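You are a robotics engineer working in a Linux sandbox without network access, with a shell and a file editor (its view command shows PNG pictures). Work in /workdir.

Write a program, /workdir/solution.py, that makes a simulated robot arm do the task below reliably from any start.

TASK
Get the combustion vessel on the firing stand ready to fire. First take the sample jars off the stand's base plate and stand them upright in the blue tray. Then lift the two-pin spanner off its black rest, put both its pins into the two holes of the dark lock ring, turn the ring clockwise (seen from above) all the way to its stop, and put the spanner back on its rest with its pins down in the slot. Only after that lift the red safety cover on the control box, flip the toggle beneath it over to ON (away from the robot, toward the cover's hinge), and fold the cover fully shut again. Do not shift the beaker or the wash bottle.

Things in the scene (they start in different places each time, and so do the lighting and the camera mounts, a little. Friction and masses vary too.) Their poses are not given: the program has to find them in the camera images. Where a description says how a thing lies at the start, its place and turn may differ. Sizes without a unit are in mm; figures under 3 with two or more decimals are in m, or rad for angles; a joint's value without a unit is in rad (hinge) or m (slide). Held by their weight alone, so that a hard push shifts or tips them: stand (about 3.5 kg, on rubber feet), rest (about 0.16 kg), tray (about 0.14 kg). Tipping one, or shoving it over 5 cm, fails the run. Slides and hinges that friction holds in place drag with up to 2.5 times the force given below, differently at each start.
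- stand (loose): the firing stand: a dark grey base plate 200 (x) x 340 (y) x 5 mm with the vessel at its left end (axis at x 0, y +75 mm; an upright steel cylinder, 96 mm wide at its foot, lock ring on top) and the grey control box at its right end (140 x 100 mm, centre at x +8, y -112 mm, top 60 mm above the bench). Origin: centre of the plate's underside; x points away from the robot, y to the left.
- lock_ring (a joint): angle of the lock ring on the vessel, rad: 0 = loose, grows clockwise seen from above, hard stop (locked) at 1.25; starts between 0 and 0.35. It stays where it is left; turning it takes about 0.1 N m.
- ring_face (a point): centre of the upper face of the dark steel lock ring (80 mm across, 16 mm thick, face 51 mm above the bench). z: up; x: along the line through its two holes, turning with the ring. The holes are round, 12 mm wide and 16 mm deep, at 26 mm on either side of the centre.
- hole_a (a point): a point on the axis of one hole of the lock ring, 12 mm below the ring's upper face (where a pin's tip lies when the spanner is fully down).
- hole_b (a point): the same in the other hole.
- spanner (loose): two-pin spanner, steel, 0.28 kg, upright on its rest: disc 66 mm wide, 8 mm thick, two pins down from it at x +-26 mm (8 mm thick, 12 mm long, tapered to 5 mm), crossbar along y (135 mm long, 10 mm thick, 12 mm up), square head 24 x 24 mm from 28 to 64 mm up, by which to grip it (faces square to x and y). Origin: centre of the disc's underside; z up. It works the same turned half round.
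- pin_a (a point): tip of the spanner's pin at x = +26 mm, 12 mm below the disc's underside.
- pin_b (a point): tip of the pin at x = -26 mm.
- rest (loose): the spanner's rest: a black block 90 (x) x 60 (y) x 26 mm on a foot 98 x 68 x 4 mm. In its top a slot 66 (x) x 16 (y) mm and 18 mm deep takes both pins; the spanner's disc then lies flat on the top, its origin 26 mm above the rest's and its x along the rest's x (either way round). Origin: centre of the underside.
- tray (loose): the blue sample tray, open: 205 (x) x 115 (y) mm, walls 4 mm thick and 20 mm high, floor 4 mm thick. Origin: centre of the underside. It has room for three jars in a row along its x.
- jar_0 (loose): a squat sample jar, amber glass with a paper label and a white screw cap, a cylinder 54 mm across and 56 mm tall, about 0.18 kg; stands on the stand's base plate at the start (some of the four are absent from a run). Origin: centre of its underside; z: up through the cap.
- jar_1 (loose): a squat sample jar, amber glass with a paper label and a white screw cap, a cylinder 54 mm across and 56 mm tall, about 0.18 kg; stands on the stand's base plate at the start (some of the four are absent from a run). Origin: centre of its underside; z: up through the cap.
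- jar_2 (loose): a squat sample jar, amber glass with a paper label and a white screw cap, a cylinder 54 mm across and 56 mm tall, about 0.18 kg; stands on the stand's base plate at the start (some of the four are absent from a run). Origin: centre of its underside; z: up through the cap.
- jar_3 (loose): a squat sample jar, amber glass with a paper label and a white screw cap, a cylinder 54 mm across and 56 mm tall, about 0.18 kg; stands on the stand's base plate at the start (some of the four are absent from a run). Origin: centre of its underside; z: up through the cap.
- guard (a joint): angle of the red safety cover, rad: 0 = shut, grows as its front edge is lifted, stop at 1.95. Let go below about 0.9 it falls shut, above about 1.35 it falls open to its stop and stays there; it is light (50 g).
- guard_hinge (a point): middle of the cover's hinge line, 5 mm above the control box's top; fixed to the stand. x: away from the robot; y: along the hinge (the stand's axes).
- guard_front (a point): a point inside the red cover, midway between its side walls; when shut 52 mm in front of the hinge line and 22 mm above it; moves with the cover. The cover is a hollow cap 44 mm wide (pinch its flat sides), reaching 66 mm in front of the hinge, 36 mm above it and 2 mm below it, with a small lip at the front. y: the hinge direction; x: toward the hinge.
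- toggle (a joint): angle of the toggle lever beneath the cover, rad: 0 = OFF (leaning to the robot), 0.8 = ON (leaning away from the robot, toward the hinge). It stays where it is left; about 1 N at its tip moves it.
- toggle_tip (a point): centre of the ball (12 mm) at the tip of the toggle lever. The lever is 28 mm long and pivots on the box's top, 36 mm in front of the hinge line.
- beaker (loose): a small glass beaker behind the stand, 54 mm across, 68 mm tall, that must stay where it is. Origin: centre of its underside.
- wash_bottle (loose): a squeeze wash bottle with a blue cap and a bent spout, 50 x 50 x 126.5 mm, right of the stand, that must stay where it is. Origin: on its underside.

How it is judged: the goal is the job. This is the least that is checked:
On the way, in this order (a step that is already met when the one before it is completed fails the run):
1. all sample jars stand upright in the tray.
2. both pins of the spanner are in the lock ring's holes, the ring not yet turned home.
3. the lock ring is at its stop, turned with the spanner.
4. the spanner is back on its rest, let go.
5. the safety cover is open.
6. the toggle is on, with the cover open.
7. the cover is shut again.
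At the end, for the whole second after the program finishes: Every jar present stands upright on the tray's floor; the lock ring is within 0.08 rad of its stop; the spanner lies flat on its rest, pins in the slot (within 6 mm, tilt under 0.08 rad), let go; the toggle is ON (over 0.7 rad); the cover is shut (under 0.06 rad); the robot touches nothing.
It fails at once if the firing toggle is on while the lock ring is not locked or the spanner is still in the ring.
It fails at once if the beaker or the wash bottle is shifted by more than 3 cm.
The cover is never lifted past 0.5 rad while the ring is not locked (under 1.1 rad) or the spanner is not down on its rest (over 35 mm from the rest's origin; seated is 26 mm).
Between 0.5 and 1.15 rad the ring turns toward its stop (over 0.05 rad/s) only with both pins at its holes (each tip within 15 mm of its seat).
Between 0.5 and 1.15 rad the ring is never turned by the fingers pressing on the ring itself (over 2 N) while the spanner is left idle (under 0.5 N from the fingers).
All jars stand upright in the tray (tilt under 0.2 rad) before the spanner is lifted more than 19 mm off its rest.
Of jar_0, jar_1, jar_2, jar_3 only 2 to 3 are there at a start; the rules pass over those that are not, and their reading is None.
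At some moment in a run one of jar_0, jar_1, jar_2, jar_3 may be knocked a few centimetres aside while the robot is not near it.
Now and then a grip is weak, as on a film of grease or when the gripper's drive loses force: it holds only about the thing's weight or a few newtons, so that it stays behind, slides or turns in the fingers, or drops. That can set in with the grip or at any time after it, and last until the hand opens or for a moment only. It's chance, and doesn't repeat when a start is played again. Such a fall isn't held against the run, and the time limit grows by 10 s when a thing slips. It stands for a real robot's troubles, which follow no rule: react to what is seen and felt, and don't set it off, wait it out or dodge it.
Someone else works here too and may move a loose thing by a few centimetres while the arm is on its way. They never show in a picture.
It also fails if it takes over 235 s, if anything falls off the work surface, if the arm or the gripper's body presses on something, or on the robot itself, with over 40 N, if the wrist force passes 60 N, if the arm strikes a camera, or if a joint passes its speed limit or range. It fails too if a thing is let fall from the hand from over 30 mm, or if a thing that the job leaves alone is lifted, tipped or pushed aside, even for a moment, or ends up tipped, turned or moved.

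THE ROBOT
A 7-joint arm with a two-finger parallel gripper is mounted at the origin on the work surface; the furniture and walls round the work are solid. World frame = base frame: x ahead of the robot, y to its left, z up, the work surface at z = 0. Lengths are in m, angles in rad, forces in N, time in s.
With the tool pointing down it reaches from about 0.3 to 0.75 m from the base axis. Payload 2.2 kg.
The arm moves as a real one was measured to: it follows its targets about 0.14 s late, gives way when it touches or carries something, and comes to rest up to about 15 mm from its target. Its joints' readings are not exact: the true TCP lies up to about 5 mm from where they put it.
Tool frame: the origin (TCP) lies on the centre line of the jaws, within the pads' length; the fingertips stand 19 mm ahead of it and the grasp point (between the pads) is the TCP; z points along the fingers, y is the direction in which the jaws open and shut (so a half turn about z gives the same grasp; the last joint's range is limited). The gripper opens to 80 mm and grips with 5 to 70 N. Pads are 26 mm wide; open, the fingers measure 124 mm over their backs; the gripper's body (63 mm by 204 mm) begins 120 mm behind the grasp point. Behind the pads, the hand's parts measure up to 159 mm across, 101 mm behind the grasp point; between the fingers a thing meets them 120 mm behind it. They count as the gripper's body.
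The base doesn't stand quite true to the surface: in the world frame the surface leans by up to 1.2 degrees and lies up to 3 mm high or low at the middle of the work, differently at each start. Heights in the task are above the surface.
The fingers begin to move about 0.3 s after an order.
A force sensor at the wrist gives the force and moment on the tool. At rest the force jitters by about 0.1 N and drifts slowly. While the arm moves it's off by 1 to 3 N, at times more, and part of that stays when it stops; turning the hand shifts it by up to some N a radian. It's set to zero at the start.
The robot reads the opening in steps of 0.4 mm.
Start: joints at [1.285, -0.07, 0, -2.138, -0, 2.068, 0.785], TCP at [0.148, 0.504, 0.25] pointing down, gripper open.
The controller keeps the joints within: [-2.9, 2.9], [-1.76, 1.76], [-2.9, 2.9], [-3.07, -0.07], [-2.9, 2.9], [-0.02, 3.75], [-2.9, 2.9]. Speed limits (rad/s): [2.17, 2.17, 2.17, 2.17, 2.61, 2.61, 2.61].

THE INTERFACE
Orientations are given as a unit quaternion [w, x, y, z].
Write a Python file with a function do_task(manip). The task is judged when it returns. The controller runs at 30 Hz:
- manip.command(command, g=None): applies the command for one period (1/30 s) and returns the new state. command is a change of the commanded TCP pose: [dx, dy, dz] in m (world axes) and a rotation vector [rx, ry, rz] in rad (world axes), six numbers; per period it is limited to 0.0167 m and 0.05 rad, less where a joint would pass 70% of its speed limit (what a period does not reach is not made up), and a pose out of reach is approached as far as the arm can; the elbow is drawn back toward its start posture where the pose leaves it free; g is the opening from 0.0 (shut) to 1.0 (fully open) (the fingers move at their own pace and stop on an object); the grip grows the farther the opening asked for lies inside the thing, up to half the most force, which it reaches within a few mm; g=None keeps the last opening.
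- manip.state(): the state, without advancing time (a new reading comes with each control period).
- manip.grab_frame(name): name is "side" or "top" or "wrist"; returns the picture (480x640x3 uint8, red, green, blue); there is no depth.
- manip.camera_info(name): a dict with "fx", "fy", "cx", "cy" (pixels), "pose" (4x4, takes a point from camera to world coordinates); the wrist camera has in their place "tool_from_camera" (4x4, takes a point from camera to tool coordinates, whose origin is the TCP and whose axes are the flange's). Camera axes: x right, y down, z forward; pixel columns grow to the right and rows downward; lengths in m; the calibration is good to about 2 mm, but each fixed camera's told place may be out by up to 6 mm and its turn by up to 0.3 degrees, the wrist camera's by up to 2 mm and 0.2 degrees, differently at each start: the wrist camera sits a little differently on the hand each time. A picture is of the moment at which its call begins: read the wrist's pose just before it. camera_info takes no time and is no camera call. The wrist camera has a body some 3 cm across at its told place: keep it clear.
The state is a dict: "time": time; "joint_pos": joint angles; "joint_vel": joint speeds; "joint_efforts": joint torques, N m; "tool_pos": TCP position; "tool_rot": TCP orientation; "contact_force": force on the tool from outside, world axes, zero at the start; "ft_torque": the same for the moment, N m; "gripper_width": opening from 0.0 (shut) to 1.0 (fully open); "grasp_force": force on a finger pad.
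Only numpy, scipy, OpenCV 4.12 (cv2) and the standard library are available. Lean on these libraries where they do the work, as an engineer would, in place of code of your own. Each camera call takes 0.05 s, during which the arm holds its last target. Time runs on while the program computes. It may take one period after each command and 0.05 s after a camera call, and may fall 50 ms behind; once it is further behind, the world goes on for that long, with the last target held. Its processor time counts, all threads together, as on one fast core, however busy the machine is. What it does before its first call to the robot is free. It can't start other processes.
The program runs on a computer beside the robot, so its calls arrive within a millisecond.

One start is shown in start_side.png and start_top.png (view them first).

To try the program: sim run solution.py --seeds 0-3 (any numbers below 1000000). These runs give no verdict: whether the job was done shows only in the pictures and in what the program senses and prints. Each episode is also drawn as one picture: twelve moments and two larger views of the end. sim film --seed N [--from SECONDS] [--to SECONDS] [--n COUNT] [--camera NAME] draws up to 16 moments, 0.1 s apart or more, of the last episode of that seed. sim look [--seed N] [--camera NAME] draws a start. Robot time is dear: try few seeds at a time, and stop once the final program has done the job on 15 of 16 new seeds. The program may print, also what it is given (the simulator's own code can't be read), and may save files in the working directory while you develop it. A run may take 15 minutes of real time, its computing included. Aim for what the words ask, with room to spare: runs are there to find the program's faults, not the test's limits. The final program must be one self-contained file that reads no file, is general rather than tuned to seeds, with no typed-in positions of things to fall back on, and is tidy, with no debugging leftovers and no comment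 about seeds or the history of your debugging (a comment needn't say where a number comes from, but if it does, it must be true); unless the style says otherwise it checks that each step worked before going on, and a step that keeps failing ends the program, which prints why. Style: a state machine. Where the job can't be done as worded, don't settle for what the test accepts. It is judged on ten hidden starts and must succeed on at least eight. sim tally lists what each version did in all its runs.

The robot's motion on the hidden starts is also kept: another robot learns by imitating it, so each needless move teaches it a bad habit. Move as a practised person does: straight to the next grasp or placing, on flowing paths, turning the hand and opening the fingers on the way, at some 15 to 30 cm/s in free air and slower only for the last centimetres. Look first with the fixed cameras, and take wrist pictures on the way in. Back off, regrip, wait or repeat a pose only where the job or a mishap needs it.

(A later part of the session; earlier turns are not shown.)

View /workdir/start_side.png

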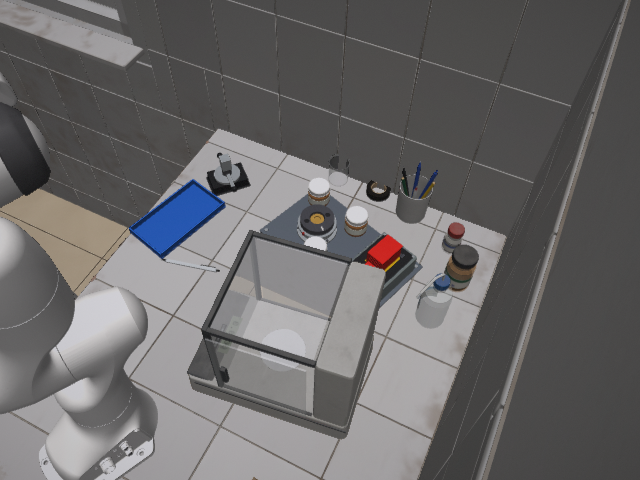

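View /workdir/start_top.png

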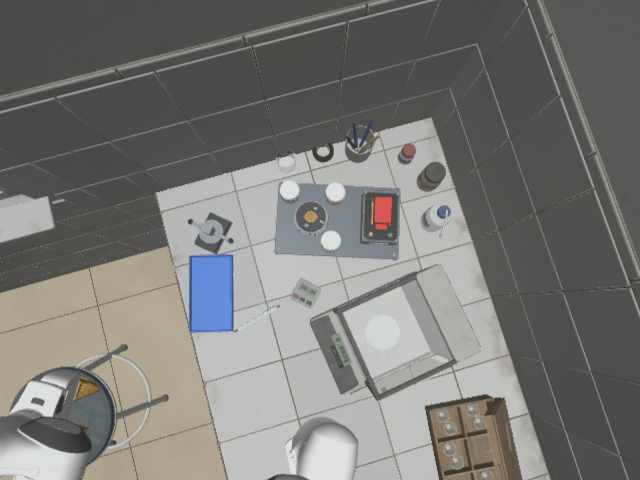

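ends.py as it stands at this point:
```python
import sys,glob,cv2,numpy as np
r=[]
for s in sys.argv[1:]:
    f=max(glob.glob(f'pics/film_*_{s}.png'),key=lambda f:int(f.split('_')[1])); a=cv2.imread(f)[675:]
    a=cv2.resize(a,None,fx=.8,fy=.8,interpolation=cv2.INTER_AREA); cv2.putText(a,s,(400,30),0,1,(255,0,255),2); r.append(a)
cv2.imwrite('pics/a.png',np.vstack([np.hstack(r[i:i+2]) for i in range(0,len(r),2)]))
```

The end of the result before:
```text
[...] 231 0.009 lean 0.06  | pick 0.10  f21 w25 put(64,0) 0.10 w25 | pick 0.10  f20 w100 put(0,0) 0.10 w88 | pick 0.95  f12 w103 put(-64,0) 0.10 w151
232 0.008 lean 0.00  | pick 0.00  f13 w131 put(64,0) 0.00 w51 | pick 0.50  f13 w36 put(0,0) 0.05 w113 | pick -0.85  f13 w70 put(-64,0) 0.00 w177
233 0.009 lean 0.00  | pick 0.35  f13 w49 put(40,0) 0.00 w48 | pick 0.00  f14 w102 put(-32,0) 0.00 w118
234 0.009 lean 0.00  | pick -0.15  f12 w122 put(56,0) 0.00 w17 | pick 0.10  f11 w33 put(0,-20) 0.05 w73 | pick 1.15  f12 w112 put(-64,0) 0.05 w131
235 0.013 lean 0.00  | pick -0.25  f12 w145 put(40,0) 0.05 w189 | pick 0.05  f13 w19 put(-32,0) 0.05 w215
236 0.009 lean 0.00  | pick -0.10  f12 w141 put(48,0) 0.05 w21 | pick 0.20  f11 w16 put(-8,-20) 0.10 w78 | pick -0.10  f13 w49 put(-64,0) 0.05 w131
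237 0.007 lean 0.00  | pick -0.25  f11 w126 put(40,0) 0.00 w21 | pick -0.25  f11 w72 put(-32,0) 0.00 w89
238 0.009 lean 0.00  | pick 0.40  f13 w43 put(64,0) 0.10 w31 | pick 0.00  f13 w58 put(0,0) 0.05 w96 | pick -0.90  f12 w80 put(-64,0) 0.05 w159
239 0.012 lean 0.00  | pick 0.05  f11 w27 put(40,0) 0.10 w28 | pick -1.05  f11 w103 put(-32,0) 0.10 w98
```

```bash
cd /workdir && awk 'length>110' solution.py; md5sum solution.py; sim run solution.py --seeds 634 2>&1 | grep -v drawn; sim run solution.py --seeds 640-643 2>&1 | grep -v drawn
```

```text
0e0ef9d69ea6f9fda3e87deaad5d2bdb  solution.py
seed 634: ran (49.55 s, 0.23 s of it while the program computed)
  peaks (forces smoothed over 0.04 s; joint_speed as a share of its limit): {'wrist_N': 7.49, 'joint_speed': 0.37}; upsets: ['tray was moved 35 mm at 2.1 s']
  printed:
    48.1 s: ready to fire
1 run
seed 640: ran (49.26 s, 0.41 s of it while the program computed)
  peaks (forces smoothed over 0.04 s; joint_speed as a share of its limit): {'wrist_N': 8.41, 'joint_speed': 0.5}; upsets: ['jar_1 knocked at 38.9 s']
  printed:
    47.9 s: ready to fire
seed 641: ran (52.31 s, 0.53 s of it while the program computed)
  peaks (forces smoothed over 0.04 s; joint_speed as a share of its limit): {'wrist_N': 9.94, 'joint_speed': 0.37}; upsets: ['tray was moved 31 mm at 2.2 s']
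  printed:
    50.9 s: ready to fire
seed 642: ran (43.18 s, 0.21 s of it while the program computed)
  peaks (forces smoothed over 0.04 s; joint_speed as a share of its limit): {'wrist_N': 10.0, 'joint_speed': 0.45}; upsets: ['jar_2 knocked at 19.8 s']
  printed:
    4.8 s, place_jar: the grip is weak
    41.8 s: ready to fire
seed 643: ran (47.36 s, 0.42 s of it while the program computed)
  peaks (forces smoothed over 0.04 s; joint_speed as a share of its limit): {'wrist_N': 6.27, 'joint_speed': 0.38}; upsets: ['tray was moved 34 mm at 5.9 s']
  printed:
    46.0 s: ready to fire
4 run
```

```bash
cd /workdir && sim run solution.py --seeds 644-647 2>&1 | grep -v drawn; python3 ends.py 640 641 642 643 644 645 646 647
```

View /workdir/pics/a.png

```text
seed 644: ran (46.97 s, 0.23 s of it while the program computed)
  peaks (forces smoothed over 0.04 s; joint_speed as a share of its limit): {'wrist_N': 5.33, 'joint_speed': 0.44}; upsets: ['tray was moved 30 mm at 2.6 s', 'jar_0 knocked at 33.0 s']
  printed:
    23.8 s, turn_ring: the grip is weak
    45.6 s: ready to fire
seed 645: ran (52.73 s, 0.47 s of it while the program computed)
  peaks (forces smoothed over 0.04 s; joint_speed as a share of its limit): {'wrist_N': 7.59, 'joint_speed': 0.51}; upsets: ['jar_0 knocked at 7.7 s']
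  printed:
    51.3 s: ready to fire
seed 646: ran (48.06 s, 0.31 s of it while the program computed)
  peaks (forces smoothed over 0.04 s; joint_speed as a share of its limit): {'wrist_N': 8.41, 'joint_speed': 0.54}; upsets: ['tray was moved 22 mm at 2.2 s']
  printed:
    46.7 s: ready to fire
seed 647: ran (44.09 s, 0.19 s of it while the program computed)
  peaks (forces smoothed over 0.04 s; joint_speed as a share of its limit): {'wrist_N': 5.4, 'joint_speed': 0.55}; upsets: ['jar_0 knocked at 21.1 s']
  printed:
    17.8 s, insert_spanner: the grip is weak
    42.7 s: ready to fire
4 run
```

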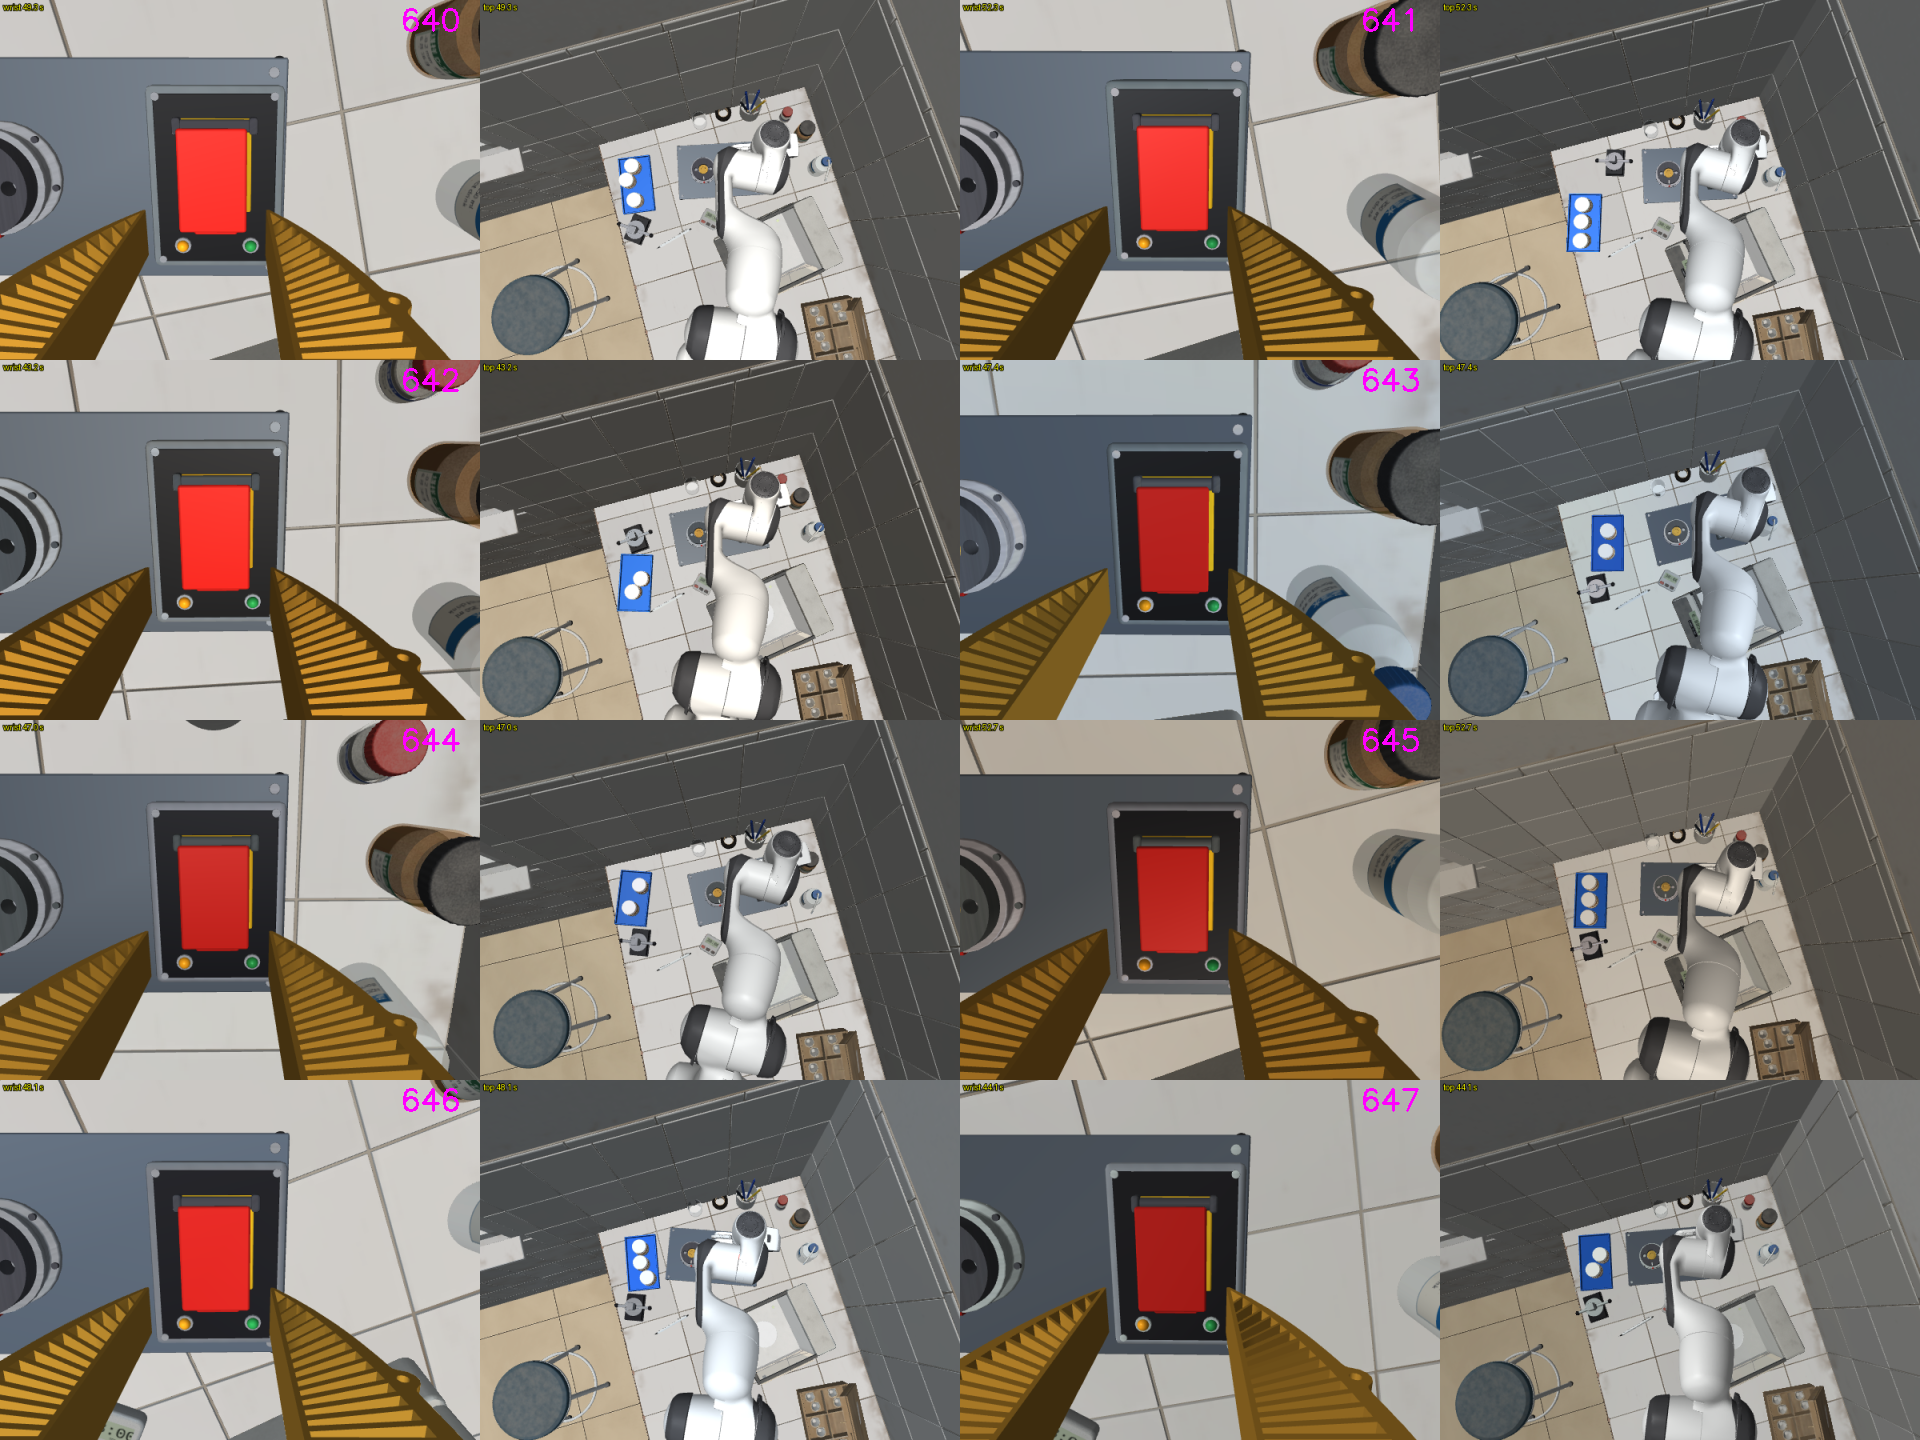

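```bash
cd /workdir && sim run solution.py --seeds 648-651 2>&1 | grep -v drawn
```

```text
seed 648: ran (42.58 s, 0.28 s of it while the program computed)
  peaks (forces smoothed over 0.04 s; joint_speed as a share of its limit): {'wrist_N': 7.74, 'joint_speed': 0.42}; upsets: ['jar_0 knocked at 40.4 s']
  printed:
    41.2 s: ready to fire
seed 649: ran (50.33 s, 0.47 s of it while the program computed)
  peaks (forces smoothed over 0.04 s; joint_speed as a share of its limit): {'wrist_N': 6.07, 'joint_speed': 0.38}; upsets: ['tray was moved 21 mm at 3.8 s', 'jar_1 knocked at 26.6 s']
  printed:
    48.9 s: ready to fire
seed 650: ran (43.92 s, 0.48 s of it while the program computed)
  peaks (forces smoothed over 0.04 s; joint_speed as a share of its limit): {'wrist_N': 5.22, 'joint_speed': 0.43}; upsets: ['jar_3 knocked at 10.2 s']
  printed:
    42.5 s: ready to fire
seed 651: ran (48.06 s, 0.44 s of it while the program computed)
  peaks (forces smoothed over 0.04 s; joint_speed as a share of its limit): {'wrist_N': 9.06, 'joint_speed': 0.57}
  printed:
    46.7 s: ready to fire
4 run
```

```bash
cd /workdir && sim run solution.py --seeds 652-655 2>&1 | grep -v drawn; python3 ends.py 648 649 650 651 652 653 654 655
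```

View /workdir/pics/a.png

```text
seed 652: ran (51.73 s, 0.28 s of it while the program computed)
  peaks (forces smoothed over 0.04 s; joint_speed as a share of its limit): {'wrist_N': 7.5, 'joint_speed': 0.37}; upsets: ['jar_0 knocked at 44.7 s']
  printed:
    50.3 s: ready to fire
seed 653: ran (54.69 s, 0.49 s of it while the program computed)
  peaks (forces smoothed over 0.04 s; joint_speed as a share of its limit): {'wrist_N': 9.38, 'joint_speed': 0.57}; upsets: ['jar_0 knocked at 20.4 s']
  printed:
    53.3 s: ready to fire
seed 654: ran (50.42 s, 0.43 s of it while the program computed)
  peaks (forces smoothed over 0.04 s; joint_speed as a share of its limit): {'wrist_N': 9.39, 'joint_speed': 0.5}; upsets: ['tray was moved 19 mm at 2.7 s']
  printed:
    49.0 s: ready to fire
seed 655: ran (43.77 s, 0.3 s of it while the program computed)
  peaks (forces smoothed over 0.04 s; joint_speed as a share of its limit): {'wrist_N': 8.65, 'joint_speed': 0.37}; upsets: ['tray was moved 34 mm at 2.3 s', 'jar_2 knocked at 19.9 s']
  printed:
    42.4 s: ready to fire
4 run
```

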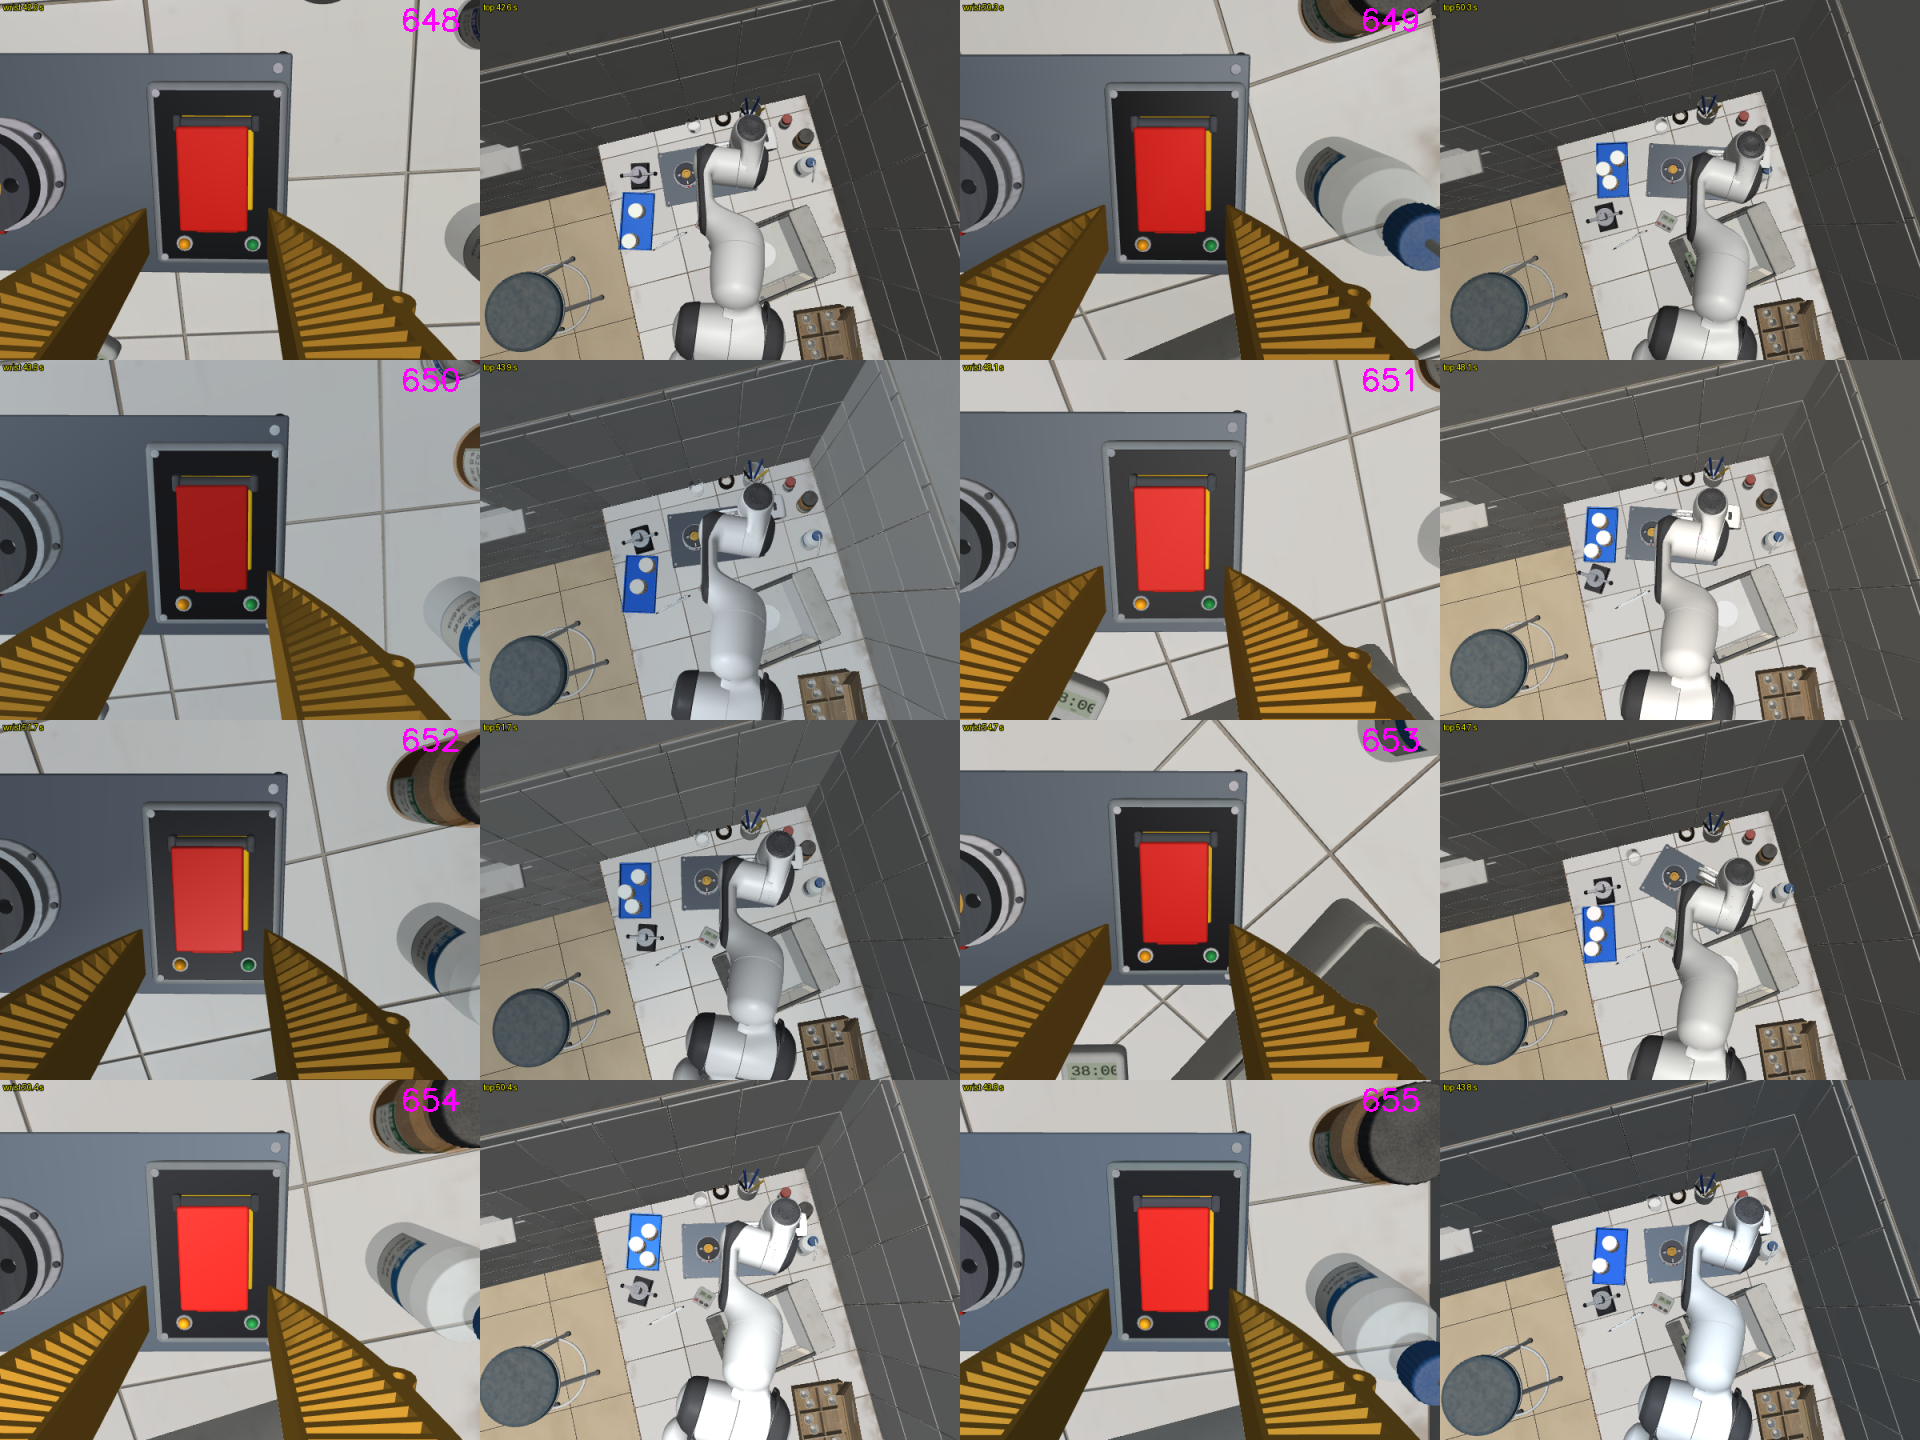

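```bash
cd /workdir && python3 - <<'E'
import glob,cv2,numpy as np,ast,re
cols=[]
for s in (642,643,644,647,648,650,655):
    a=cv2.imread(glob.glob(f'pics/film_*_{s}.png')[0])
    def c(i): r,q=divmod(i,4); return cv2.resize(a[r*225+70:r*225+140,q*300+115:q*300+205],None,fx=3,fy=3,interpolation=cv2.INTER_CUBIC)
    cols.append(np.vstack([c(0),c(4),c(11)]))
cv2.imwrite('pics/a.png',np.hstack(cols))
src=open('solution.py').read(); t=ast.parse(src)
names=[n.name for n in ast.walk(t) if isinstance(n,(ast.FunctionDef,ast.ClassDef))]+[x.id for n in t.body if isinstance(n,ast.Assign) for tg in n.targets for x in ast.walk(tg) if isinstance(x,ast.Name)]+[a.asname or a.name for n in t.body if isinstance(n,(ast.Import,ast.ImportFrom)) for a in n.names]
print('used once:',[n for n in set(names) if len(re.findall(r'\b'+n+r'\b',src))<2])
E
grep -niE "seed|debug|open\(|pickle|imwrite|todo" solution.py; md5sum solution.py; wc -l solution.py; head -24 solution.py; sim tally | tail -6
```

View /workdir/pics/a.png

```text
used once: ['do_task']
1332:        def pried_open():
1343:            arm.run(lambda: stopped() or pried_open(), 0.3)
1347:        if pried_open() and not stopped():
0e0ef9d69ea6f9fda3e87deaad5d2bdb  solution.py
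1514 solution.py
"""Get the combustion vessel on the firing stand ready to fire.

The top camera gives a first rough layout. Each thing is then measured again with the wrist
camera on the way to it, by fitting its known outline to the picture. The job itself is a
state machine (class Job): every state checks its result and names the state to run next.

A pose is the vector (x, y, z, yaw, pitch, roll) in m and rad. For the hand, zero angles mean
fingers pointing down, jaws along y and the wrist camera on the +x side.
"""
from collections import Counter, deque, namedtuple
from itertools import combinations, product

import cv2
import numpy as np
from scipy.optimize import least_squares, linear_sum_assignment
from scipy.spatial.transform import Rotation

cv2.setNumThreads(1)

X, Y, Z, YAW, PITCH, ROLL = range(6)
LEVEL_AXES = [X, Y, YAW, PITCH, ROLL]
FLIP = np.diag([1.0, -1.0, -1.0, 1.0])  # tool frame (z down) <-> hand frame (z up)

# Sizes of the things.
version 45, run.py: 1 runs, on seeds 622; peak wrist force 8 N, highest fall 0 mm, largest shift of a thing to be left alone 0 mm
version 46, run.py: 1 runs, on seeds 622; peak wrist force 7 N, highest fall 0 mm, largest shift of a thing to be left alone 0 mm
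version 47, run.py: 1 runs, on seeds 622; peak wrist force 10 N, highest fall 0 mm, largest shift of a thing to be left alone 0 mm
version 48, solution.py: 8 runs, on seeds 630-637; peak wrist force 15 N, highest fall 0 mm, largest shift of a thing to be left alone 0 mm
version 49, run.py: 1 runs, on seeds 634; peak wrist force 4 N, highest fall 0 mm, largest shift of a thing to be left alone 0 mm
version 50, solution.py as it stands: 17 runs, on seeds 634,640-655; peak wrist force 10 N, highest fall 0 mm, largest shift of a thing to be left alone 0 mm
```

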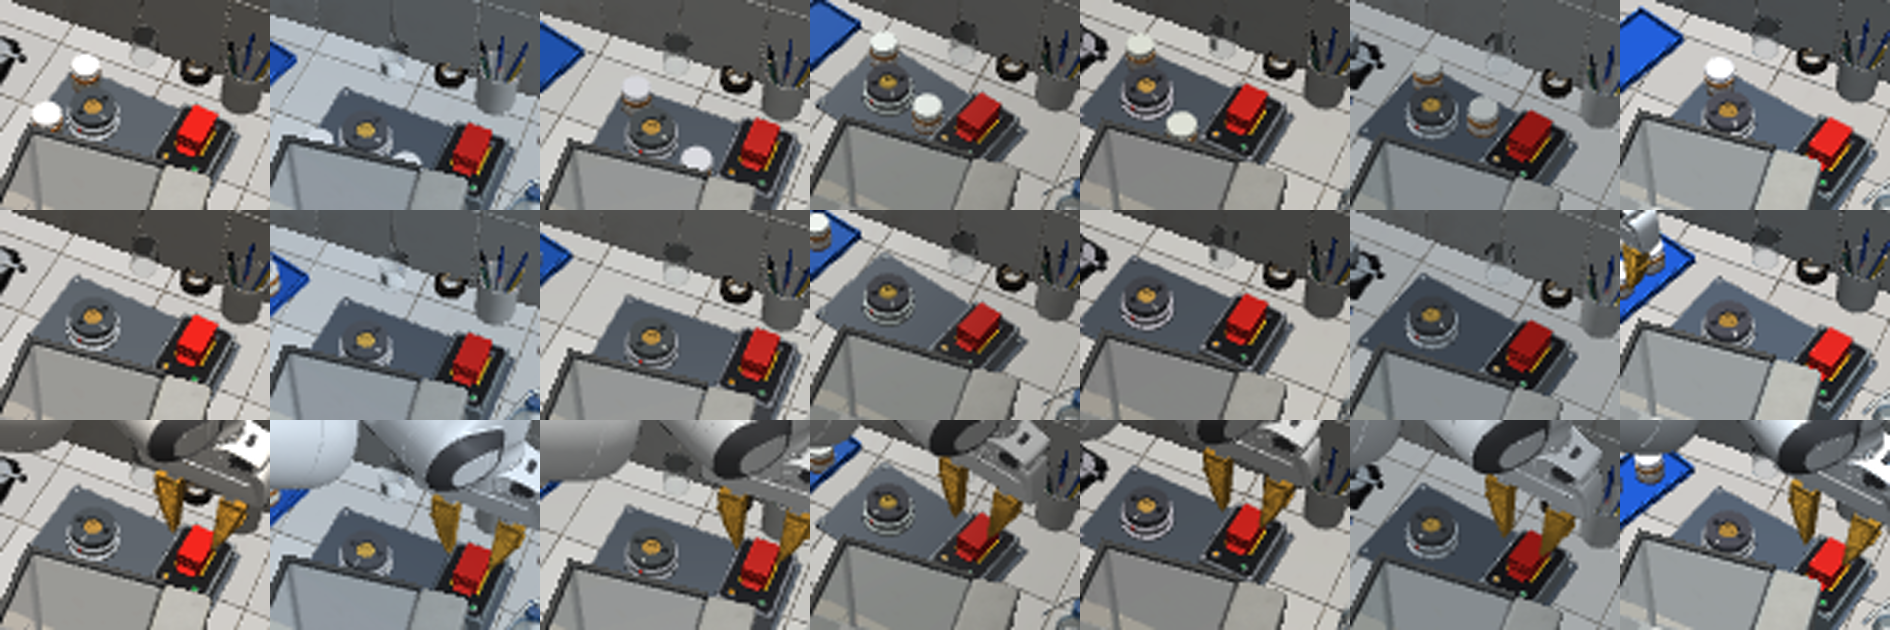

